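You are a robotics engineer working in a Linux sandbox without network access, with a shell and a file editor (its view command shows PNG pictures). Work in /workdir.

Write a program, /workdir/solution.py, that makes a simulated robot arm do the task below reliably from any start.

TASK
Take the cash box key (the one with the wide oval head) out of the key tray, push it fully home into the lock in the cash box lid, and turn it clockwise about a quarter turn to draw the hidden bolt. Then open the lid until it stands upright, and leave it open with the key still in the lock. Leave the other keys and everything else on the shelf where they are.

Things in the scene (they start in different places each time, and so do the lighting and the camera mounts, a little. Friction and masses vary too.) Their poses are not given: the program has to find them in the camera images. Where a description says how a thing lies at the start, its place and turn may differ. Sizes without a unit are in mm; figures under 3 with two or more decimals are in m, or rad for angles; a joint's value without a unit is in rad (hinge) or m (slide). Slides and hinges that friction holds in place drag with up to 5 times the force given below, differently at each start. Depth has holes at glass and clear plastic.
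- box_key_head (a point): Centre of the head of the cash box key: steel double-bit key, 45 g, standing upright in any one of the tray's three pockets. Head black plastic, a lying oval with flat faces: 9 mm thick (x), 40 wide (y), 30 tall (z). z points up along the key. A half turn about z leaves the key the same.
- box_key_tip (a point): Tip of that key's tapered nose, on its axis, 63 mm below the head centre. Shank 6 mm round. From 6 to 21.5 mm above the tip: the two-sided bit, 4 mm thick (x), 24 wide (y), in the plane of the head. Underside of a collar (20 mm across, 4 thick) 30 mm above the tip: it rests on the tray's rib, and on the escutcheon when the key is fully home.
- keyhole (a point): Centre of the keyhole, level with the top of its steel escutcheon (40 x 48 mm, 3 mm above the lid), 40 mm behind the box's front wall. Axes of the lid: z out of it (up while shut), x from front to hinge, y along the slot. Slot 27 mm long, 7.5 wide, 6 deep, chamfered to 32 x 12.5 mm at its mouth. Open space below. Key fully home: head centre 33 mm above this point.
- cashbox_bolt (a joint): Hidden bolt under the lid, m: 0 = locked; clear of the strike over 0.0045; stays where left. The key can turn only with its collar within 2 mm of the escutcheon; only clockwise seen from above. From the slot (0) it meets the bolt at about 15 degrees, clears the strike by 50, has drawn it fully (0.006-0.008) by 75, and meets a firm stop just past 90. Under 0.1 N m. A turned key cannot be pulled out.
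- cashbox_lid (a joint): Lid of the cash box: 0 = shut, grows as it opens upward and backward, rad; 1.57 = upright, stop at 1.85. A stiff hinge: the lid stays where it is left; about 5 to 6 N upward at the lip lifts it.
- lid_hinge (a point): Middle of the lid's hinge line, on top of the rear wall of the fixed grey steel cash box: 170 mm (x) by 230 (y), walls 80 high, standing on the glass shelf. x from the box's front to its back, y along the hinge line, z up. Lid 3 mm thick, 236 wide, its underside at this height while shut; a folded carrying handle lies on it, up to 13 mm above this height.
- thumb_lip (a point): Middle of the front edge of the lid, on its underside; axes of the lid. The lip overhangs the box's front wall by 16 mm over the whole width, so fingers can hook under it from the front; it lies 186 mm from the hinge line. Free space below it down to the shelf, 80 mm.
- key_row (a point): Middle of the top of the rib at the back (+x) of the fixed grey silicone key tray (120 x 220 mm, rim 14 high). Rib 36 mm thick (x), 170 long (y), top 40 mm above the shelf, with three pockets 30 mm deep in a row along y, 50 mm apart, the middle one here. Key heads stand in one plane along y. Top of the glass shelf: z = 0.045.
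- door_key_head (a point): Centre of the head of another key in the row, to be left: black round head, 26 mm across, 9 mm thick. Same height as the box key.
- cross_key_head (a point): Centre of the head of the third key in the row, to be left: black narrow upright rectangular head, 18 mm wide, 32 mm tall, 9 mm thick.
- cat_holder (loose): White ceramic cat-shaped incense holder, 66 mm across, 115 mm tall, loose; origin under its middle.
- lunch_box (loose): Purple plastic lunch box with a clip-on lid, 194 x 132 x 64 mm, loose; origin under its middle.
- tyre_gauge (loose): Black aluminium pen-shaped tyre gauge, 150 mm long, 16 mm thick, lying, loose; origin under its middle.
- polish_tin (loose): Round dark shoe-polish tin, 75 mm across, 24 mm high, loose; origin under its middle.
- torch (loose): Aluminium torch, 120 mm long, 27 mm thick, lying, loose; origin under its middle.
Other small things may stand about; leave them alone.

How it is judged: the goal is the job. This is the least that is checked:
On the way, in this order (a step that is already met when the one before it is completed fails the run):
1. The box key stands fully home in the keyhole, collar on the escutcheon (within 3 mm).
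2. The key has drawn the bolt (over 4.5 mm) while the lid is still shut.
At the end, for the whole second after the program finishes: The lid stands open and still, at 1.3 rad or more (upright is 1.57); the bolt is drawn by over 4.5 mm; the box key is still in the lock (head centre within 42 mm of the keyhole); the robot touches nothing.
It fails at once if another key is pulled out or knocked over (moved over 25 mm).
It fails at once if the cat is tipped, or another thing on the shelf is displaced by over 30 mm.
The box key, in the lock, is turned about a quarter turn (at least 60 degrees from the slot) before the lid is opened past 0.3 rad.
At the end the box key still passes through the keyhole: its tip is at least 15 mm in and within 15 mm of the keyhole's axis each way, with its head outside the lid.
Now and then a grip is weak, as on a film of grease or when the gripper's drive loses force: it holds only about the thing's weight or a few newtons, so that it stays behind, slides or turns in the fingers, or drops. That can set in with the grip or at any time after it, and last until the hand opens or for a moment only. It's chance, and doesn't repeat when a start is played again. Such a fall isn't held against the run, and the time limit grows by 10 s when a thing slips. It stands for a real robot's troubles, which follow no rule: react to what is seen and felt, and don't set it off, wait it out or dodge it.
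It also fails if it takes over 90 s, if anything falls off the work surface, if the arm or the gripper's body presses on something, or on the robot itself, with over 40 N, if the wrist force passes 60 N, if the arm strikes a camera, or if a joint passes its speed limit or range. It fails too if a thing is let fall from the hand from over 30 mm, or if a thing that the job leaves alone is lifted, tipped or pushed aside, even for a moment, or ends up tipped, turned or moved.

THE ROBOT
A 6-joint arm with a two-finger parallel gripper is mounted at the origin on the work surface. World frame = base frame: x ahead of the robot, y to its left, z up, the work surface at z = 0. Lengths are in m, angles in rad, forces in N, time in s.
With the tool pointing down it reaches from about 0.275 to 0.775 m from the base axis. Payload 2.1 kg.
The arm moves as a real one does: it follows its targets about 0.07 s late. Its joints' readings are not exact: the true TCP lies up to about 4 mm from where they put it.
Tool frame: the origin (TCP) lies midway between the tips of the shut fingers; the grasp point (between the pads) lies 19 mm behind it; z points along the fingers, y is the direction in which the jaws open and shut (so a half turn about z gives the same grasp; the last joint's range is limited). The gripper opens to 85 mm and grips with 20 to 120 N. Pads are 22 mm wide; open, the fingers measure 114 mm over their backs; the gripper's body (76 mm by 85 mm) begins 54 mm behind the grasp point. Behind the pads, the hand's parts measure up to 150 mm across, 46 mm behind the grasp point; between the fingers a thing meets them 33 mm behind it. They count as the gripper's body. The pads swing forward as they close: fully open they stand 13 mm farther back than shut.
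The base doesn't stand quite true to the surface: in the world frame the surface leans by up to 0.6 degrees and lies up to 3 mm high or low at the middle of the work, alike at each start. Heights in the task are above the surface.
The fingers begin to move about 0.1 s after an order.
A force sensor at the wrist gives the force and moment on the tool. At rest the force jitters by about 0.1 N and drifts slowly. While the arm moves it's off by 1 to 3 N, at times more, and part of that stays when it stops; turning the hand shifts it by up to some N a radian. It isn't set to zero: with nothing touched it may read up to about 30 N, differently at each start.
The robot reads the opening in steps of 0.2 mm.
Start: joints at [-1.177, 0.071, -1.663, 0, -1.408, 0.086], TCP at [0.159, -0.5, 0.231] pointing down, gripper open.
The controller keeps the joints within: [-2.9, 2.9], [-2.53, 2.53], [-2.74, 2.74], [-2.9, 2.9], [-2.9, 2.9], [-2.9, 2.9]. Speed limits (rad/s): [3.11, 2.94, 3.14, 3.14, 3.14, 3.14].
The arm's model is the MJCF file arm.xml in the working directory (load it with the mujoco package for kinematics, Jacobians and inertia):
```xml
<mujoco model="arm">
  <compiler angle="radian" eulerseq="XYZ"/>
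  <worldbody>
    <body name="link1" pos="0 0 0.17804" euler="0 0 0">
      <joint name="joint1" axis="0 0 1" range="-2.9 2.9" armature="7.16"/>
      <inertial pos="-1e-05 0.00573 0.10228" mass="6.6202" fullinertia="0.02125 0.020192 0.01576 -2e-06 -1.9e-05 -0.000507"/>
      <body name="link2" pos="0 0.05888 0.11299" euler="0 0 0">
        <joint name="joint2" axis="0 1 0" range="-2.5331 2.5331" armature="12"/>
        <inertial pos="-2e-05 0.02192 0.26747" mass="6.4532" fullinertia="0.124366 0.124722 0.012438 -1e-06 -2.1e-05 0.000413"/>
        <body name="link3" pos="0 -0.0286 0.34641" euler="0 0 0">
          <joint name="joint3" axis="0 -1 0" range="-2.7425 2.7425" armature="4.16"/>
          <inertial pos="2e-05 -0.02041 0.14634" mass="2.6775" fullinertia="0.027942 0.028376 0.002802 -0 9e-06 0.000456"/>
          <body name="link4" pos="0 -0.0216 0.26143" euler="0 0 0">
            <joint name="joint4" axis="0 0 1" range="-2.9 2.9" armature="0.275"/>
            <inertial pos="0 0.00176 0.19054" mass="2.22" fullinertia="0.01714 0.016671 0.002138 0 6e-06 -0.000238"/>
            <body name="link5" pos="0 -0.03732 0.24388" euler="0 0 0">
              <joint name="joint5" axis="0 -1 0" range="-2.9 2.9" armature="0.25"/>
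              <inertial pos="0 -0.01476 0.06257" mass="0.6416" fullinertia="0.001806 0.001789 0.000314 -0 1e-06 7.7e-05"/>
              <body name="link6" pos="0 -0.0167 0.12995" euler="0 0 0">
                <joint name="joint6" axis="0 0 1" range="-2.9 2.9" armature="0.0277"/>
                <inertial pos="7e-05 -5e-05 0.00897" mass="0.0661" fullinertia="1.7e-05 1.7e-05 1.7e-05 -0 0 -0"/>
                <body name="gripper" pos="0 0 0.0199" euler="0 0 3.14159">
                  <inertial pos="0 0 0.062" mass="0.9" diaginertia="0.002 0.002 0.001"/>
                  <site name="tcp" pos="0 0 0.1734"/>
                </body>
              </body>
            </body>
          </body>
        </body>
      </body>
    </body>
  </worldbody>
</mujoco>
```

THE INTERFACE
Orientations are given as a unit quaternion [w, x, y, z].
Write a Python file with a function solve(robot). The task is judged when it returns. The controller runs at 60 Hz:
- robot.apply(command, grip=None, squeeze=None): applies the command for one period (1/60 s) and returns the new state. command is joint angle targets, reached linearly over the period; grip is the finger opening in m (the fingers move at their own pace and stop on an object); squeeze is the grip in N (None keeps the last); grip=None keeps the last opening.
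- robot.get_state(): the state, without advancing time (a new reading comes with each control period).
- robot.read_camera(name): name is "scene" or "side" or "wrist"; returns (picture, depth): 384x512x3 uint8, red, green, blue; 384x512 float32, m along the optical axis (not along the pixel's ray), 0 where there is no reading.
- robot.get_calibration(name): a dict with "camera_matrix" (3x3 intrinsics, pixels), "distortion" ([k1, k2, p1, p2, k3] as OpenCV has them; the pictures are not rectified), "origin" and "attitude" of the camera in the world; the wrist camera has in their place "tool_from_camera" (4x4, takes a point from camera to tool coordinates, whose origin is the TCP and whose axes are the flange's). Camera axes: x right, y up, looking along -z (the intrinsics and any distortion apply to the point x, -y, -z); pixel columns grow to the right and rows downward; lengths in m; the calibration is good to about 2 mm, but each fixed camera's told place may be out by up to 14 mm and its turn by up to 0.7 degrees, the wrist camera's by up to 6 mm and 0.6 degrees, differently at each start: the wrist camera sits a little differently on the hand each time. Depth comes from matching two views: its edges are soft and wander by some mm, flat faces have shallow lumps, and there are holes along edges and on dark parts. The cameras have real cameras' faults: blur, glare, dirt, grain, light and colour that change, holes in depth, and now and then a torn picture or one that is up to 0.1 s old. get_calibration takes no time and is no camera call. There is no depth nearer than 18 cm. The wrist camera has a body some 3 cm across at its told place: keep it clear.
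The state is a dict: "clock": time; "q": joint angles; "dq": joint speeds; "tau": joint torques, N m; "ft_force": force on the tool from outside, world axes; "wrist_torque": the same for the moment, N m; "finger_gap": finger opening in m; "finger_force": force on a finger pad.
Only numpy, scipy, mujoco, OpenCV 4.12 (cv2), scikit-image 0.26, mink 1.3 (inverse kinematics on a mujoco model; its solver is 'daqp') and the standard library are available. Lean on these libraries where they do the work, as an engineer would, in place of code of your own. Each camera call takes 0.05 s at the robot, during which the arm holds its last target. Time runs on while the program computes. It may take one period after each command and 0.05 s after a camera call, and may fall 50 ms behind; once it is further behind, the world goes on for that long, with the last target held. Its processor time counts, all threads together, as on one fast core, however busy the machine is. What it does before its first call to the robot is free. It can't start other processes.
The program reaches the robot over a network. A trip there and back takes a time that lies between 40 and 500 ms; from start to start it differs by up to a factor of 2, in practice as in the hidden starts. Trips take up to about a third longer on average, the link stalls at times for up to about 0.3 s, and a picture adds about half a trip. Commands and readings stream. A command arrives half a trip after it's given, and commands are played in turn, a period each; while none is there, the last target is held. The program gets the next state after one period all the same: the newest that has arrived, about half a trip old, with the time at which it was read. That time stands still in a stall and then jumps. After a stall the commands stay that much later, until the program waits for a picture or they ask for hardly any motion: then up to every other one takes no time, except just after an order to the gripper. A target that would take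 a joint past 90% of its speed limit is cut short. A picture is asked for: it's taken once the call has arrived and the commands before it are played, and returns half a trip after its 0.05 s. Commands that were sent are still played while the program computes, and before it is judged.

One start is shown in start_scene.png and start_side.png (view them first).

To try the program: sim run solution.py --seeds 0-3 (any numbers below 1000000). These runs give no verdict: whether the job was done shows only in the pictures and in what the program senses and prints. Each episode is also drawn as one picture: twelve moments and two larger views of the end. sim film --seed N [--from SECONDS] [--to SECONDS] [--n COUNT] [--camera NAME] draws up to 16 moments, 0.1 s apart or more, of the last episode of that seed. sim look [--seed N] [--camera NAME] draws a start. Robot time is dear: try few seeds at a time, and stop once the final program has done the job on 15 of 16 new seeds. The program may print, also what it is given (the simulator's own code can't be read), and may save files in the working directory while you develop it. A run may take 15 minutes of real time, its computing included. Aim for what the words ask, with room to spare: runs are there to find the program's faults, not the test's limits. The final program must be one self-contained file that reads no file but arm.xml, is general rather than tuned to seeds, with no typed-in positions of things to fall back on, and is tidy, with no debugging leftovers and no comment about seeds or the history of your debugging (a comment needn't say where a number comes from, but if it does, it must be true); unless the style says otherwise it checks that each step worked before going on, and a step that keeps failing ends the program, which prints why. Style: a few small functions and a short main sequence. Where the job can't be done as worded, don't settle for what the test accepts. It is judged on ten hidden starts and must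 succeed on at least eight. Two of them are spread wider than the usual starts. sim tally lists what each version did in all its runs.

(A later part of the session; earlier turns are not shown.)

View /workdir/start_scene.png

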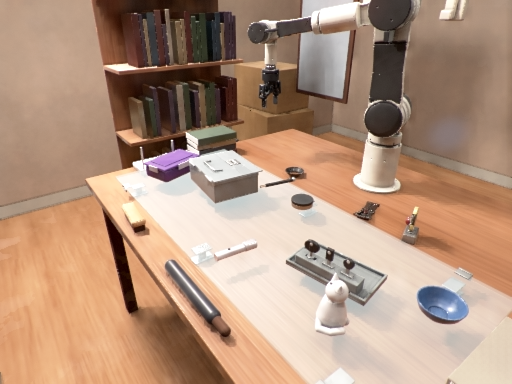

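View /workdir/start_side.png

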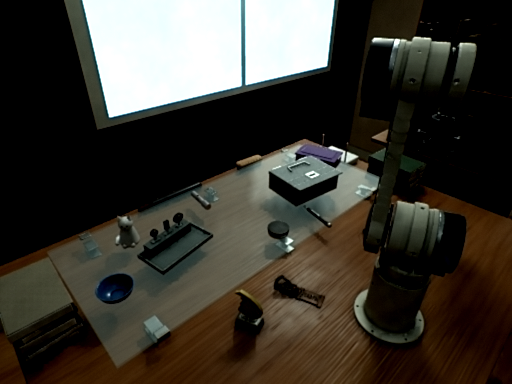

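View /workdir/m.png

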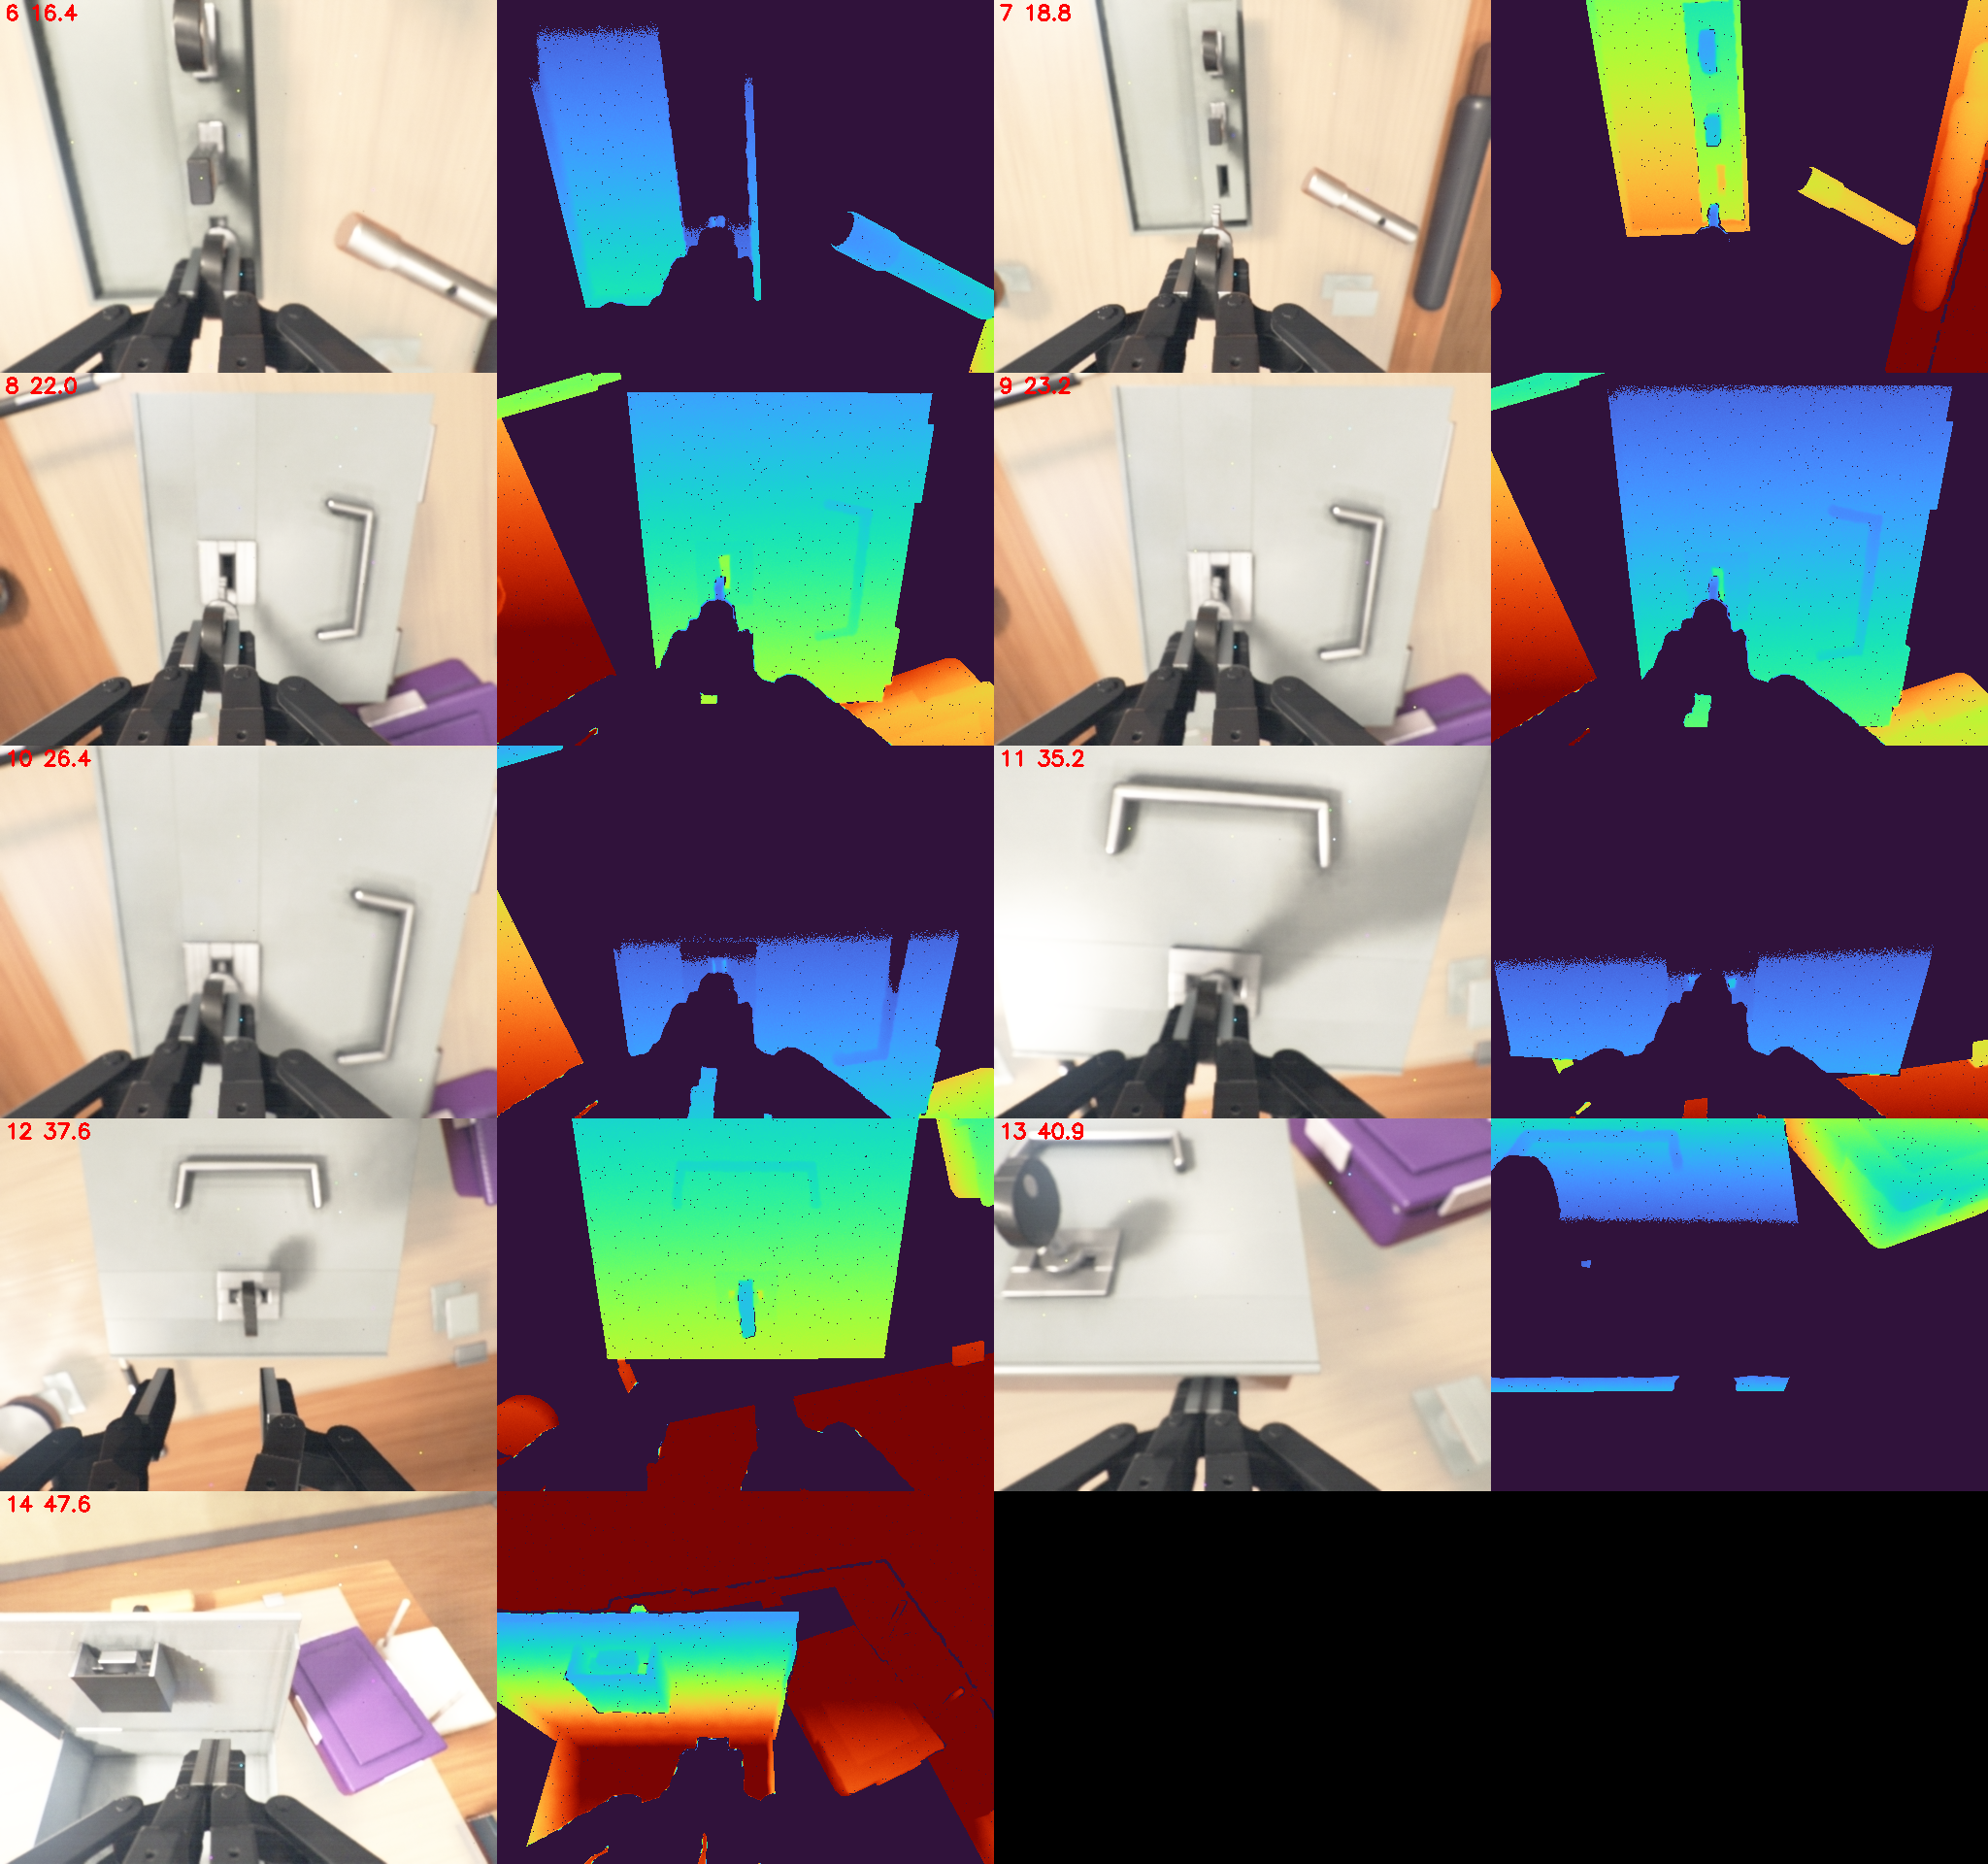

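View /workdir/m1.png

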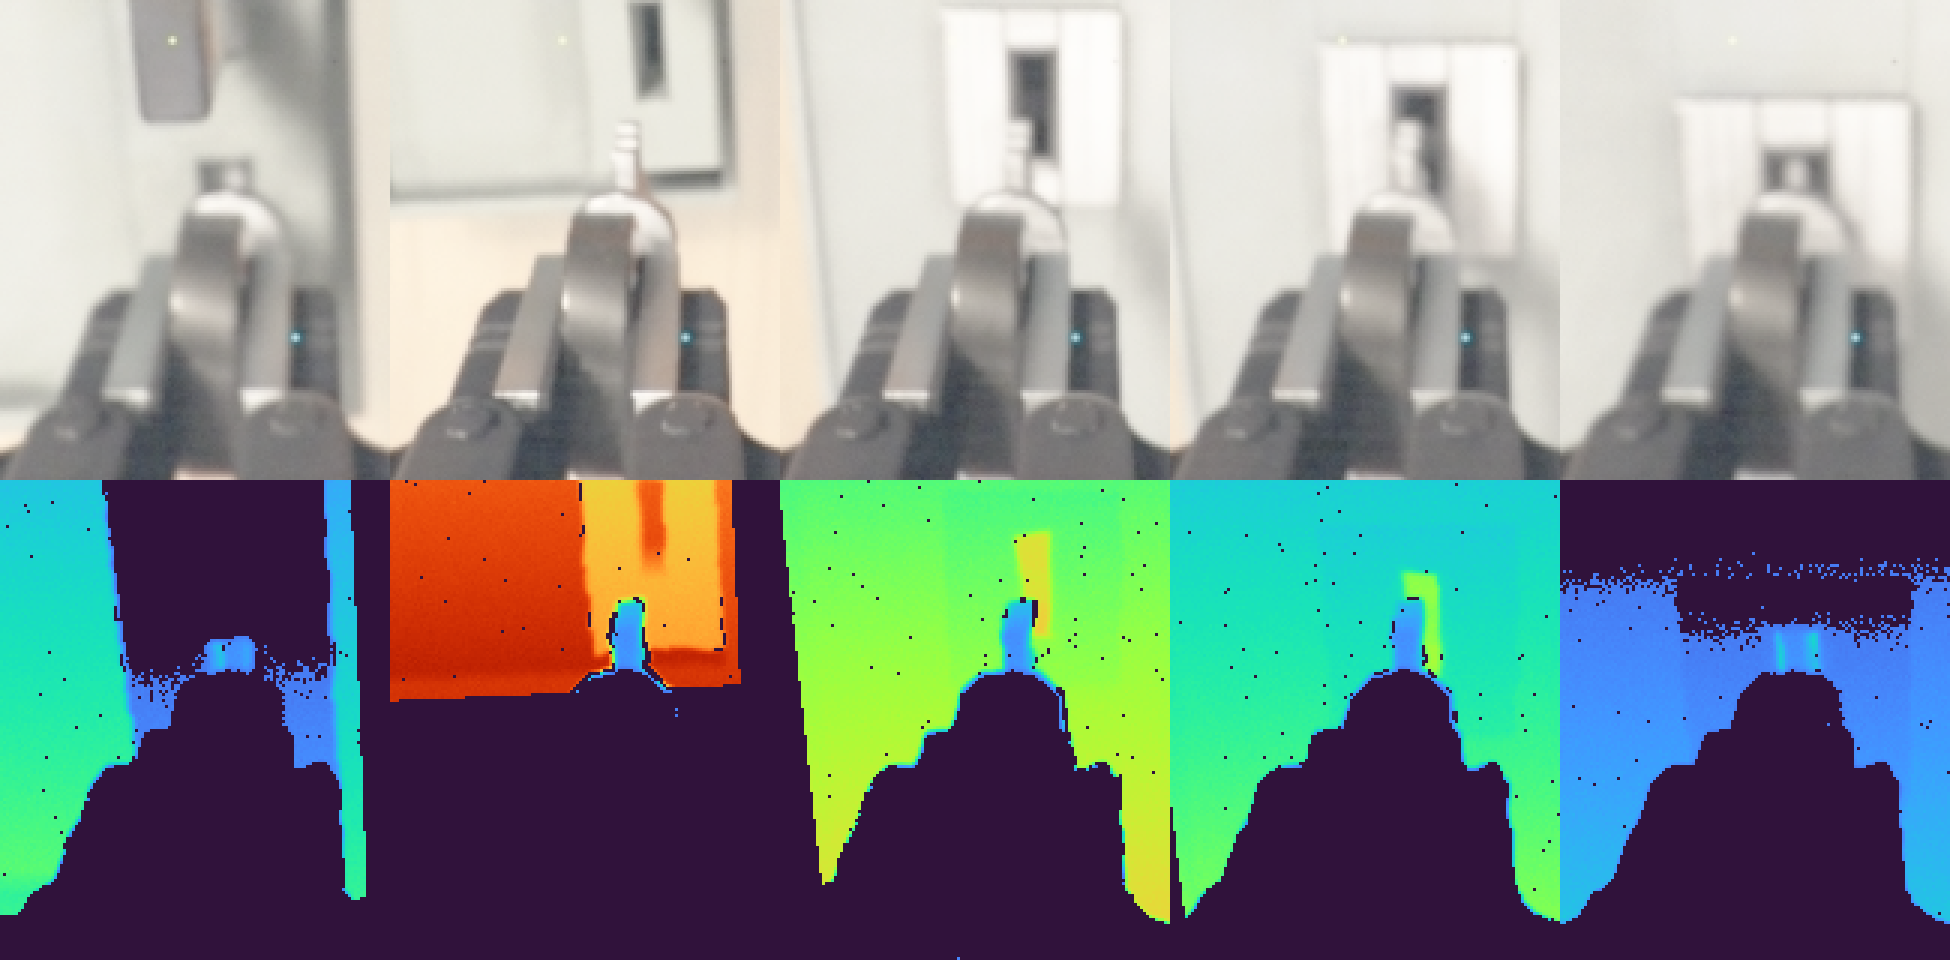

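```bash
cd /workdir; cat > solution.py <<'E'
"""Unlock the cash box with the oval-headed key and open its lid.

The fixed cameras find the box and the tray roughly; the wrist camera, calibrated against
the lid's outline, does the fine work. Poses are 4x4 matrices; units are m, rad, N and s.
"""
import cv2
import mink
import mujoco
import numpy as np
from numpy.linalg import inv, norm
from scipy.interpolate import CubicSpline
from scipy.optimize import least_squares
from scipy.spatial.transform import Rotation

cv2.setNumThreads(1)
MODEL = mujoco.MjModel.from_xml_path("arm.xml")
DT = 1 / 60
UP = np.array([0.0, 0.0, 1.0])
QUARTER = np.pi / 2
TRIES = 4

# Dimensions of the things.
SHELF = 0.045
LID_SIZE, LID_TOP = np.array([0.186, 0.236]), 0.083
KEYHOLE_FROM_LID = np.array([-0.037, 0.0, 0.003])      # from the middle of the lid's top
HINGE_FROM_KEYHOLE = np.array([0.130, 0.0, -0.006])
TRAY_SIZE, RIB_SIZE, RIB_TOP, POCKET_PITCH = (0.120, 0.220), (0.036, 0.170), 0.040, 0.050
HEAD = np.array([0.0045, 0.020, 0.015])                # half sizes of the key's head
HEAD_HEIGHT, KEY_LENGTH = 0.033, 0.063                 # head centre above collar and tip
BIT_CORNER = np.array([0.012, 0.057])                  # beside the axis, below the head centre
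PAD_HALF_WIDTH = 0.011

# How they are handled.
GRIP_DEPTH = 0.014                                     # fingertips below the head centre
OPENING, SQUEEZE = 0.035, 40.0
TURN, TURNED = np.radians(88), np.radians(78)
HOOK_TILT, HOOK_DEPTH, HOOK_SIDE = np.radians(50), 0.016, -0.075


class Failure(Exception):
    """A step that cannot be completed."""


# ---------------------------------------------------------------- geometry

def frame(position=(0, 0, 0), yaw=0.0, pitch=0.0, roll=0.0):
    pose = np.eye(4)
    pose[:3, :3] = Rotation.from_euler("ZYX", [yaw, pitch, roll]).as_matrix()
    pose[:3, 3] = position
    return pose


def tool_pose(position, yaw, tilt=0.0):
    """Fingers down, camera side facing yaw; tilt swings the fingers towards that side."""
    return frame(position, yaw, -tilt, np.pi)


def place(pose, points):
    return np.asarray(points) @ pose[:3, :3].T + pose[:3, 3]


def heading(pose):
    return np.arctan2(pose[1, 0], pose[0, 0])


def line(start, end):
    """The straight path between two poses, as a function of progress from 0 to 1."""
    turn = Rotation.from_matrix(end[:3, :3] @ start[:3, :3].T).as_rotvec()

    def path(s):
        pose = (1 - s) * start + s * end
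        pose[:3, :3] = Rotation.from_rotvec(s * turn).as_matrix() @ start[:3, :3]
        return pose
    return path


# ---------------------------------------------------------------- robot

class View:
    """A depth picture and the pose of the camera that took it."""

    def __init__(self, depth, calibration, pose):
        self.depth, self.calibration, self.pose = depth, calibration, pose
        self.points = pose[:3, 3] + self.rays(np.argwhere(depth)[:, ::-1]) * depth[depth > 0, None]

    def rays(self, pixels):
        xy = cv2.undistortPoints(pixels[:, None].astype(float), self.calibration["camera_matrix"],
                                 self.calibration["distortion"])[:, 0]
        return np.c_[xy[:, 0], -xy[:, 1], -np.ones(len(xy))] @ self.pose[:3, :3].T


class Arm:
    """Smooth and force-guarded tool motion, the gripper and the cameras."""

    def __init__(self, robot):
        self.robot = robot
        self.config = mink.Configuration(MODEL)
        self.task = mink.FrameTask("tcp", "site", position_cost=1.0, orientation_cost=0.3)
        self.limits = [mink.ConfigurationLimit(MODEL)]
        self.state = robot.get_state()
        self.q = np.array(self.state["q"])
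        self.calibration = robot.get_calibration("wrist")
        self.mount = np.array(self.calibration["tool_from_camera"])

    def fk(self, q):
        self.config.update(q)
        return self.config.get_transform_frame_to_world("tcp", "site").as_matrix()

    def ik(self, pose, q):
        self.config.update(q)
        self.task.set_target(mink.SE3.from_matrix(pose))
        for _ in range(40):
            if np.abs(self.task.compute_error(self.config)).max() < 2e-5:
                return self.config.q
            step = mink.solve_ik(self.config, [self.task], 1.0, "daqp", 1e-6, limits=self.limits)
            self.config.integrate_inplace(step, 0.4 / max(0.4, np.abs(step).max()))
        raise Failure(f"the pose at {pose[:3, 3].round(3)} is out of reach")

    def target(self):
        return self.fk(self.q)

    def measured(self):
        return self.fk(self.state["q"])

    def send(self, q, **gripper):
        self.q = q
        self.state = self.robot.apply(q, **gripper)

    def wait(self, seconds):
        for _ in range(round(seconds / DT)):
            self.send(self.q)

    def plan(self, path, knots=16):
        """The joint path for a tool path, and the tool path's length."""
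        progress = np.linspace(0, 1, knots)
        poses, joints = np.array([path(s) for s in progress]), [self.q]
        for pose in poses[1:]:
            joints.append(self.ik(pose, joints[-1]))
        return CubicSpline(progress, joints), norm(np.diff(poses[:, :3, 3], axis=0), axis=1).sum()

    def follow(self, path, speed=0.3, limit=np.inf):
        """Follow a path with minimum jerk; False if a force above limit cut it short."""
        joints, length = self.plan(path)
        sweep = np.abs(joints(np.linspace(0, 1, 50), 1)).max()
        steps = round(max(0.3, length / speed, 2.2 * length ** 0.5, sweep, 0.9 * sweep ** 0.5) / DT)
        rest = self.state["ft_force"]
        for t in np.arange(1, steps + 1) / steps:
            self.send(joints(t ** 3 * (10 - 15 * t + 6 * t * t)))
            if norm(self.state["ft_force"] - rest) > limit:
                return False
        return True

    def move(self, pose, speed=0.3):
        self.follow(line(self.target(), pose), speed)

    def shift(self, offset, speed=0.3):
        self.move(frame(offset) @ self.target(), speed)

    def creep(self, path, limit, lead=0.004):
        """Follow a path until the force passes limit; True if it did.

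        The target stays within lead of the reported position, so the overshoot after a
        contact is bounded however slow the link is.
        """
        joints, length = self.plan(path, 5)
        rest, s, over = self.state["ft_force"], 0.0, 0
        for _ in range(round(15 / DT)):
            ahead = norm((self.target() - self.measured())[:3, 3])
            if s == 1 and ahead < lead / 8:
                return False
            s = min(1.0, s + max(0.001, 0.03 * (1 - ahead / lead)) * DT / length)
            self.send(joints(s))
            over = over + 1 if norm(self.state["ft_force"] - rest) > limit else 0
            if over == 3:
                break
        self.move(self.measured())
        return True

    def settle(self):
        """Wait until the readings show the arm at its target."""
        for _ in range(round(1.5 / DT)):
            self.send(self.q)
            if np.abs(self.state["q"] - self.q).max() < 0.002 and norm(self.state["dq"]) < 0.02:
                return

    def grip(self, opening):
        """Order the fingers to an opening and wait until they reach it or press on something."""
        self.send(self.q, grip=opening, squeeze=SQUEEZE)
        for _ in range(round(2.0 / DT)):
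            self.send(self.q)
            pressing = opening == 0 and self.state["finger_force"] > 0.8 * SQUEEZE
            if pressing or abs(self.state["finger_gap"] - opening) < 0.001:
                break
        self.wait(0.1)

    def holding(self):
        return self.state["finger_gap"] > 0.004

    def look(self):
        self.wait(0.35)
        depth = self.robot.read_camera("wrist")[1]
        self.state = self.robot.get_state()
        return View(depth, self.calibration, self.measured() @ self.mount)

    def look_at(self, point, yaw, height=0.09):
        """Picture a point with the tool pointing down from height above it."""
        pose = tool_pose(point + height * UP, yaw)
        axis, origin = (pose @ self.mount)[:3, 2:].T
        self.move(frame(point - origin + axis * (origin[2] - point[2]) / axis[2]) @ pose)
        return self.look()

    def look_from(self, name):
        calibration = self.robot.get_calibration(name)
        pose = frame(calibration["origin"])
        pose[:3, :3] = Rotation.from_quat(calibration["attitude"], scalar_first=True).as_matrix()
        return View(self.robot.read_camera(name)[1], calibration, pose)


# ---------------------------------------------------------------- vision

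def fit_plane(points, tolerances):
    """Height above a near-level plane is points @ normal - offset; returns the two."""
    basis = np.c_[points[:, :2], np.ones(len(points))]
    k = np.array([0.0, 0.0, np.median(points[:, 2])])
    for tolerance in tolerances:
        near = np.abs(basis @ k - points[:, 2]) < tolerance
        k = np.linalg.lstsq(basis[near], points[near, 2])[0]
    return np.array([-k[0], -k[1], 1.0]), k[2]


def match_rectangle(points, size, cell, yaws):
    """Score (up to 1), centre and yaw of the rectangle best filled, and least overrun, by points."""
    if len(points) == 0:
        return 0.0, np.zeros(2), 0.0
    corner = points[:, :2].min(axis=0)
    cells = np.round((points[:, :2] - corner) / cell).astype(int)
    grid = np.zeros(cells.max(axis=0) + 1, np.float32)
    grid[tuple(cells.T)] = 1
    grid = cv2.morphologyEx(grid, cv2.MORPH_CLOSE, np.ones((2, 2)), anchor=(0, 0))
    reach = int(norm(size) / 2 / cell) + 5
    offsets = np.moveaxis(np.mgrid[-reach:reach + 1, -reach:reach + 1], 0, -1) * cell
    matches = []
    for yaw in yaws:
        outside = (np.abs(offsets @ frame(yaw=yaw)[:2, :2]) - np.divide(size, 2)).max(axis=-1)
        inner, border = outside < 0, (outside > cell) & (outside < 4 * cell)
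        score = cv2.filter2D(grid, -1, inner / inner.sum() - border / border.sum(),
                             borderType=cv2.BORDER_CONSTANT)
        best = np.unravel_index(score.argmax(), score.shape)
        matches.append((score[best], corner + np.multiply(best, cell), yaw))
    return max(matches, key=lambda match: match[0])


def survey(arm):
    """Rough poses of the lid's top and of the tray, from the fixed cameras."""
    yaws, lids, trays = np.radians(np.arange(-75, 76, 5)), [], []
    for name in ("side", "scene") * TRIES:
        points = arm.look_from(name).points
        points = points[(norm(points[:, :2], axis=1) < 0.8) & (points[:, 0] > 0.15)]
        normal, offset = fit_plane(points[np.abs(points[:, 2]) < 0.035], (0.03, 0.012, 0.006))
        height = points @ normal - offset - SHELF
        lids.append(match_rectangle(points[np.abs(height - LID_TOP) < 0.014], LID_SIZE, 0.006, yaws))
        trays.append(match_rectangle(points[np.abs(height - 0.018) < 0.03], TRAY_SIZE, 0.006, yaws))
        lid, tray = (max(found, key=lambda match: match[0]) for found in (lids, trays))
        print("survey", name, lids[-1], trays[-1])  #D
        if name == "scene" and min(lid[0], tray[0]) > 0.55:
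            return frame([*lid[1], SHELF + LID_TOP], lid[2]), frame([*tray[1], SHELF], tray[2])
    raise Failure("the fixed cameras do not show the cash box and the key tray")


def fit_lid(view, guess):
    """Pose of the shut lid's top from its plane and outline; None if they do not fit."""
    local = place(inv(guess), view.points)
    middle = (np.abs(local) < [0.07, 0.09, 0.025]).all(axis=1)
    if middle.sum() < 2000:
        return None
    normal, offset = fit_plane(view.points[middle][::5], (0.006, 0.003, 0.0015))
    mask = np.zeros(view.depth.shape, np.uint8)
    mask[view.depth > 0] = np.abs(view.points @ normal - offset - 0.005) < 0.01
    mask = cv2.morphologyEx(mask, cv2.MORPH_CLOSE, np.ones((3, 3)))
    contours = cv2.findContours(mask, cv2.RETR_EXTERNAL, cv2.CHAIN_APPROX_NONE)[0]
    pixels = max(contours, key=cv2.contourArea)[::2, 0]
    pixels = pixels[((pixels > 1) & (pixels < np.subtract(mask.shape[::-1], 2))).all(axis=1)]
    rays, origin = view.rays(pixels), view.pose[:3, 3]
    edge = origin + rays * ((offset - origin @ normal) / (rays @ normal))[:, None]

    def misfit(p):
        x, y, yaw, margin = p
        return (np.abs((edge[:, :2] - [x, y]) @ frame(yaw=yaw)[:2, :2]) - LID_SIZE / 2).max(axis=1) + margin

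    p = [*guess[:2, 3], heading(guess), 0.0]
    for scale in (0.01, 0.002, 0.0005):
        p = least_squares(misfit, p, loss="cauchy", f_scale=scale).x
    print("lid", p.round(4), np.mean(np.abs(misfit(p)) < 0.001))  #D
    if np.mean(np.abs(misfit(p)) < 0.001) < 0.5 or abs(p[3]) > 0.003:
        return None
    return frame([*p[:2], offset - normal[:2] @ p[:2]], 0, normal[0], -normal[1]) @ frame(yaw=p[2])


def calibrate(arm, sightings):
    """Correct the camera mount so that all (tool pose, lid in camera) sightings agree.

    Returns the lid's pose, or None if no plausible mount makes them agree.
    """
    def mount(p):
        origin = arm.mount[:3, 3]
        return frame(origin + [p[0], p[1], 0], 0, p[2], p[3]) @ frame(-origin) @ arm.mount

    def lids(p):
        return np.array([tool @ mount(p) @ lid for tool, lid in sightings])

    def spread(p):
        return ((lids(p) - lids(p).mean(axis=0))[:, :2, 2:] * [0.1, 1.0]).ravel()

    fit = least_squares(spread, np.zeros(4))
    print("cal", (fit.x * 1e3).round(1), np.abs(fit.fun).max() * 1e3)  #D
    if np.abs(fit.fun).max() > 0.001 or norm(fit.x[:2]) > 0.012:
        return None
    poses = lids(fit.x)
    arm.mount = mount(fit.x)
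    return frame(poses[:, :3, 3].mean(axis=0), np.mean([heading(pose) for pose in poses]))


def head_distance(points):
    """Approximate signed distance from the oval head, for points in the key's frame."""
    radius = norm(points[:, 1:] / HEAD[1:], axis=1)
    rim = radius * (radius - 1) / (norm(points[:, 1:] / HEAD[1:] ** 2, axis=1) + 1e-9)
    return np.maximum(rim, np.abs(points[:, 0]) - HEAD[0])


def fit_head(view, guess):
    """Pose of the oval head of an upright key near guess; None if there is none."""
    local = place(inv(guess), view.points)
    local = local[(norm(local[:, :2], axis=1) < 0.025) & (np.abs(local[:, 2] - 0.012) < 0.018)]
    if len(local) < 150:
        return None
    axes = np.linalg.eigh(np.cov(local[:, :2].T))[1]
    p = [*np.median(local[:, :2], axis=0), np.percentile(local[:, 2], 95) - HEAD[2],
         np.arctan(axes[1, 0] / axes[0, 0])]
    for scale in (0.002, 0.0007):
        p = least_squares(lambda p: head_distance(place(inv(frame(p[:3], p[3])), local)), p,
                          loss="cauchy", f_scale=scale, x_scale=[1, 1, 1, 50]).x
    local = place(inv(frame(p[:3], p[3])), local)
    on_head = np.abs(head_distance(local)) < 0.0015
    print("head", (p * 1e3).round(1), len(local), on_head.mean(), np.ptp(local[on_head, 1]))  #D
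    if on_head.mean() < 0.6 or np.ptp(local[on_head, 1]) < 0.031:
        return None
    return guess @ frame(p[:3], p[3])


def held_offset(arm):
    """How far the key's bit has moved from its usual place in the hand, in tool axes."""
    view = arm.look()
    points = place(inv(arm.measured()), view.points)
    points = points[(np.abs(points - [0.012, 0, 0.045]) < [0.03, 0.004, 0.03]).all(axis=1)]
    if not arm.holding() or len(points) < 15:
        return np.zeros(3)
    x = np.median(points[:, 0])
    z = np.percentile(points[np.abs(points[:, 0] - x) < 0.0015, 2], 95)
    print("held", len(points), x - BIT_CORNER[0], z + GRIP_DEPTH - BIT_CORNER[1])  #D
    return np.array([x - BIT_CORNER[0], 0.0, z + GRIP_DEPTH - BIT_CORNER[1]])


def lid_angle(view, hinge):
    """The commonest angle about the hinge among points where the lid could be."""
    x, y, z = place(inv(hinge), view.points).T
    angle = np.arctan2(z, -x)[(np.abs(y) < 0.11) & (np.abs(np.hypot(x, z) - 0.14) < 0.04) & (z > -0.005)]
    counts, edges = np.histogram(angle, np.arange(-0.05, 2.0, 0.02))
    return edges[counts.argmax()] + 0.01


# ---------------------------------------------------------------- steps

def locate_lock(arm, guess):
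    """Pose of the keyhole, from three views of the lid that also calibrate the camera."""
    turns = [-QUARTER, 0.0, QUARTER]
    for _ in range(TRIES):
        sightings = []
        for turn in turns:
            view = arm.look_at(place(guess, KEYHOLE_FROM_LID), heading(guess) + turn)
            lid = fit_lid(view, guess)
            if lid is not None:
                sightings.append((arm.measured(), inv(view.pose) @ lid))
                guess = lid
        lid = calibrate(arm, sightings) if len(sightings) >= 2 else None
        if lid is not None:
            return lid @ frame(KEYHOLE_FROM_LID)
        turns.reverse()
    raise Failure("the lid's outline cannot be measured")


def key_in_tray(arm, tray):
    """Pose of the oval head if it stands in one of the pockets, else None."""
    row = tray @ frame([(TRAY_SIZE[0] - RIB_SIZE[0]) / 2, 0, RIB_TOP])
    view = arm.look_at(row[:3, 3] + HEAD_HEIGHT * UP, heading(row))
    local = place(inv(row), view.points)
    local = local[(np.abs(local) < [0.12, 0.14, 0.015]).all(axis=1)]
    score, centre, yaw = match_rectangle(local, RIB_SIZE, 0.002, np.radians(np.arange(-12, 13, 2)))
    print("rib", score, centre, yaw)  #D
    for pocket in (-POCKET_PITCH, 0.0, POCKET_PITCH):
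        key = fit_head(view, row @ frame([*centre, HEAD_HEIGHT], yaw) @ frame([0, pocket, 0]))
        if key is not None:
            return key
    return None


def grasp(arm, key):
    """Close the fingers on the flats of an upright key's head; True if they hold it firmly."""
    arm.send(arm.q, grip=OPENING)
    arm.move(tool_pose(key[:3, 3] + 0.035 * UP, heading(key) + QUARTER))
    arm.move(tool_pose(key[:3, 3] - GRIP_DEPTH * UP, heading(key) + QUARTER), 0.06)
    for _ in range(2):
        arm.grip(0.0)
        print("grasp", arm.state["finger_gap"], arm.state["finger_force"])  #D
        if arm.holding() and arm.state["finger_force"] > SQUEEZE / 2:
            return True
        arm.grip(OPENING)
    return False


def release(arm):
    arm.grip(OPENING)
    arm.shift(0.05 * UP)


def insert(arm, lock):
    """Carry the held key to the lock and push it home; False if it left the fingers."""
    home = tool_pose(lock[:3, 3] + (HEAD_HEIGHT - GRIP_DEPTH) * UP, heading(lock) + QUARTER)
    above = frame(0.07 * UP) @ home
    arm.move(above)
    for _ in range(TRIES):
        seat = home @ frame(-held_offset(arm))
        if not arm.holding():
            return False
        arm.move(frame((KEY_LENGTH - HEAD_HEIGHT + 0.005) * UP) @ seat, 0.08)
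        arm.creep(line(arm.target(), frame(-0.006 * UP) @ seat), limit=10.0)
        print("seat", (arm.measured()[2, 3] - seat[2, 3]) * 1e3)  #D
        if arm.measured()[2, 3] - seat[2, 3] < 0.008:
            return True
        arm.move(above, 0.06)
    raise Failure("the key jams on its way into the keyhole")


def key_in_lock(arm, lock):
    """Pose of the key's head if it stands home in the lock, else None."""
    guess = lock @ frame(HEAD_HEIGHT * UP, -TURN / 2)
    for _ in range(2):
        key = fit_head(arm.look_at(guess[:3, 3], heading(lock) + QUARTER / 2, 0.07), guess)
        if key is not None and norm((key - guess)[:3, 3]) < 0.008:
            return key
    return None


def put_key_in_lock(arm, tray, lock):
    for _ in range(TRIES + 1):
        key = key_in_tray(arm, tray)
        if key is None:
            print("The box key is not standing in the tray.")
            continue
        if grasp(arm, key):
            arm.shift(0.11 * UP, 0.12)
            if arm.holding() and insert(arm, lock):
                release(arm)
                key = key_in_lock(arm, lock)
                if key is not None:
                    return key
        print("The key slipped; looking for it again.")
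        release(arm)
    raise Failure("the key could not be brought into the lock")


def turn_key(arm, lock, key):
    for _ in range(TRIES):
        if grasp(arm, key):
            arm.creep(line(arm.target(), frame(-0.004 * UP) @ arm.target()), limit=5.0, lead=0.002)
            end = tool_pose([*lock[:2, 3], arm.target()[2, 3]], heading(lock) + QUARTER - TURN)
            arm.follow(line(arm.target(), end), limit=35.0)
            arm.settle()
        release(arm)
        key = key_in_lock(arm, lock)
        if key is None:
            raise Failure("the key is no longer seated in the lock")
        turned = heading(lock) - heading(key)
        print(f"The key is turned by {np.degrees(turned):.0f} degrees.")
        if turned > TURNED:
            return
    raise Failure("the key will not turn")


def hook_pose(hinge, angle, gap=0.0):
    """Tilted, shut fingers under the lip, gap away from the lid when it stands at angle.

    The lip first rides on the fingers' side; a steeper lid rests on their tips' corner.
    """
    slope = max(QUARTER - HOOK_TILT, angle)
    corner = (place(frame(pitch=angle), [-LID_SIZE[0], HOOK_SIDE, -gap])
              + place(frame(pitch=slope), [HOOK_DEPTH, 0, 0]))
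    return hinge @ tool_pose(corner, 0.0, HOOK_TILT) @ frame([-PAD_HALF_WIDTH, 0, 0])


def open_lid(arm, lock):
    hinge = lock @ frame(HINGE_FROM_KEYHOLE)
    back, angle = -hinge[:3, 0], 0.0
    arm.send(arm.q, grip=0.0, squeeze=60.0)
    for _ in range(TRIES):
        under, cracked = hook_pose(hinge, angle, gap=0.008), angle + 0.05
        arm.move(frame(0.035 * back + 0.09 * UP) @ under)
        arm.move(frame(0.025 * back) @ under)
        arm.settle()
        arm.creep(line(arm.target(), under), limit=8.0, lead=0.008)
        if arm.creep(line(arm.target(), hook_pose(hinge, cracked)), limit=42.0, lead=0.006):
            arm.move(under)
            arm.shift(0.03 * back)
            raise Failure("the lid does not lift")
        arm.follow(lambda s: hook_pose(hinge, cracked + s * (QUARTER - cracked)), 0.08, limit=42.0)
        arm.settle()
        arm.shift(0.04 * back, 0.06)
        arm.move(frame(0.1 * back + 0.02 * UP) @ hook_pose(hinge, QUARTER))
        angle = lid_angle(arm.look(), hinge)
        print(f"The lid stands at {angle:.2f} rad.")
        if angle > 1.47:
            return
    raise Failure("the lid will not stay upright")


def solve(robot):
    arm = Arm(robot)
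    try:
        lid, tray = survey(arm)
        lock = locate_lock(arm, lid)
        key = put_key_in_lock(arm, tray, lock)
        turn_key(arm, lock, key)
        open_lid(arm, lock)
        print("Done: the cash box is unlocked and open.")
    except Failure as failure:
        print(f"Stopped: {failure}.")
E
cat > go.sh <<'E'
cat solution.py rec.py > dev.py; sim run dev.py --seeds $1 | grep -v drawn | sed 's/np.float..//g; s/array//g; s/(forces smoothed.*limit)//'
E
sh go.sh 1-4
```

```text
seed 1: ran (39.38 s, 0.33 s of it while the program computed)
  peaks : {'wrist_N': 11.43, 'joint_speed': 0.58}
  printed:
    0.4 survey side ((0.9185791), ([ 0.55063052, -0.18184593]), (0.2617993877991494)) ((0.9489669), ([0.52738146, 0.13033781]), (0.0))
    0.9 survey scene ((0.9509607), ([ 0.56636501, -0.179116  ]), (0.17453292519943295)) ((0.6902201), ([0.54779076, 0.13177238]), (0.0))
    3.4 lid [ 5.632e-01 -1.728e-01  2.218e-01  2.000e-04] 0.7670068027210885
    5.8 lid [ 5.554e-01 -1.707e-01  2.215e-01  5.000e-04] 0.9879227053140096
    8.2 lid [ 5.537e-01 -1.781e-01  2.220e-01  2.000e-04] 0.7234726688102894
    8.2 cal [ 1.1  4.5  2.6 -2.9] 0.10242782529668037
    11.4 rib 0.54288363 [0.010534   0.00336988] 0.03490658503988659
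    11.4 head [  1.1  -1.8  -1.9 -46.6] 651 0.8402457757296466 0.025816841604259837
    11.4 head [ 2.3  1.1  1.  -6.5] 1067 0.9681349578256795 0.03955550241622
    14.6 grasp 0.008321 41.672630310058594
    17.5 held 213 -0.003320527925057982 0.009257029720935887
    21.4 seat 9.424113136024454
    23.0 held 238 -0.003211469131357437 0.007141251451714563
    26.7 seat 11.250447233600525
    28.3 held 237 -0.0032780207766599963 0.004432242879744315
    31.6 seat 13.935096331262276
    33.2 held 222 -0.0034197025224331386 0.008097664191870364
    37.0 seat 10.322578213224853
    37.8 Stopped: the key jams on its way into the keyhole.
    rec 526469366
seed 2: ran (37.74 s, 0.35 s of it while the program computed)
  peaks : {'wrist_N': 14.57, 'joint_speed': 0.58}
  printed:
    0.4 survey side ((0.9617777), ([ 0.59088806, -0.19465577]), (-0.17453292519943295)) ((0.9508868), ([0.47638643, 0.26507153]), (-0.4363323129985824))
    0.8 survey scene ((0.9290538), ([ 0.56849669, -0.19339505]), (-0.17453292519943295)) ((0.7377097), ([0.46257579, 0.26449154]), (-0.4363323129985824))
    3.2 lid [ 5.767e-01 -1.980e-01 -2.150e-01 -2.000e-04] 0.7370517928286853
    5.5 lid [ 5.725e-01 -2.012e-01 -2.123e-01  1.000e-04] 1.0
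    7.8 lid [ 5.761e-01 -2.055e-01 -2.134e-01 -3.000e-04] 0.6826923076923077
    7.8 cal [ 3.9  0.7 -0.5  4.6] 0.09766576837511032
    11.1 rib 0.59836143 [-0.00936108 -0.01696177] -0.03490658503988659
    11.2 head [  2.3  -0.8  -3.7 -18.7] 575 0.8469565217391304 0.025617967861316638
    11.2 head [  1.7   4.6   0.4 -37.2] 490 0.9142857142857143 0.017242103714911076
    11.2 head [  1.5   4.7  -1.4 -10.5] 1029 0.9552964042759962 0.03952659561980816
    14.1 grasp 0.008321 42.006923854351044
    17.3 held 213 -0.004031590198255847 0.005315856585140916
    20.9 seat 13.14577916686807
    22.3 held 219 -0.00415171512119231 0.0063393674424097116
    25.7 seat 11.721458292490079
    27.2 held 214 -0.004181086912317316 0.005296109123865238
    30.5 seat 13.471521404632758
    32.0 held 206 -0.004099538961189923 0.0071183896573936215
    35.4 seat 11.51168015599302
    36.2 Stopped: the key jams on its way into the keyhole.
    rec 523793583
seed 3: ran (55.0 s, 0.41 s of it while the program computed)
  peaks : {'wrist_N': 29.64, 'joint_speed': 0.58}
  printed:
    0.5 survey side ((0.8875362), ([ 0.59417254, -0.19520899]), (0.0)) ((0.94143724), ([0.47198756, 0.19866489]), (-0.17453292519943295))
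    1.0 survey scene ((0.94801944), ([ 0.59926621, -0.19274928]), (0.08726646259971647)) ((0.6957207), ([0.48307245, 0.19942428]), (-0.17453292519943295))
    3.5 lid [ 5.970e-01 -1.979e-01  3.250e-02  3.000e-04] 0.7296786389413988
    5.8 lid [ 0.5963 -0.1951  0.0364  0.0006] 1.0
    8.3 lid [ 5.942e-01 -1.953e-01  3.540e-02  3.000e-04] 0.7580128205128205
    8.3 cal [-1.8  0.2  2.6 -4.9] 0.28498093635132005
    11.6 rib 0.52446777 [ 0.00648547 -0.00432939] -0.03490658503988659
    11.7 head [ 0.6 -2.5  0.6 66.9] 640 0.853125 0.027700230580786543
    11.7 head [-1.1  3.7  2.5 50. ] 1147 0.9616390584132519 0.039660901513300234
    14.8 grasp 0.008164 41.69465392827988
    17.8 held 254 -0.003055423957662607 0.01169722462120857
    21.5 seat 11.850746445423056
    23.0 held 226 -0.0030785905172447565 0.007767734576858525
    29.1 seat -2.47598255593956
    31.9 head [-1.900e+00  2.400e+00  2.000e-01  7.694e+02] 1156 0.9679930795847751 0.04056869480133371
    34.3 grasp 0.008164 41.7294305562973
    39.6 head [ 1.100e+00  9.000e-01  7.000e-01 -7.882e+02] 1180 0.9576271186440678 0.040348418273041656
    39.6 The key is turned by 89 degrees.
    53.5 The lid stands at 1.54 rad.
    53.5 Done: the cash box is unlocked and open.
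    rec 551692881
seed 4: ran (38.56 s, 0.37 s of it while the program computed)
  peaks : {'wrist_N': 15.09, 'joint_speed': 0.58}
  printed:
    0.4 survey side ((0.9150469), ([ 0.56318252, -0.21384858]), (-0.17453292519943295)) ((0.93638647), ([0.5531117 , 0.10499662]), (-0.08726646259971647))
    0.9 survey scene ((0.93579954), ([ 0.56526081, -0.20950711]), (-0.17453292519943295)) ((0.7353342), ([0.55816023, 0.10749545]), (-0.08726646259971647))
    3.3 lid [ 5.663e-01 -2.125e-01 -2.099e-01  3.000e-04] 0.7601351351351351
    5.5 lid [ 5.669e-01 -2.098e-01 -2.098e-01  5.000e-04] 0.9315403422982885
    7.9 lid [ 5.646e-01 -2.093e-01 -2.094e-01  2.000e-04] 0.7357594936708861
    7.9 cal [-2.   0.5  2.9 -2.8] 0.15804093075999504
    10.7 rib 0.6265113 [ 0.00657372 -0.00068461] 0.03490658503988659
    10.7 head [ -0.7   1.4  -3.1 -25.3] 479 0.8559498956158664 0.020916508116469626
    10.7 head [ 0.7  5.4 -7.6 18.4] 518 0.8571428571428571 0.023352387525739524
    10.7 head [  1.9   1.2  -4.8 -32. ] 899 0.9699666295884316 0.040089850524112534
    13.7 grasp 0.008478 42.197189033031464
    16.7 held 231 -0.0035880389971995226 0.008070669386099065
    20.3 seat 10.349436214784792
    21.9 held 215 -0.0031599297823929375 0.00586647747548686
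    25.3 seat 12.283197038651107
    26.9 held 220 -0.0029562446312451605 0.006701826158020806
    30.3 seat 11.1424953104165
    31.9 held 228 -0.0035543645029454916 0.00823583204448345
    36.1 seat 10.081687358094282
    36.9 Stopped: the key jams on its way into the keyhole.
    rec 525477562
4 run
```

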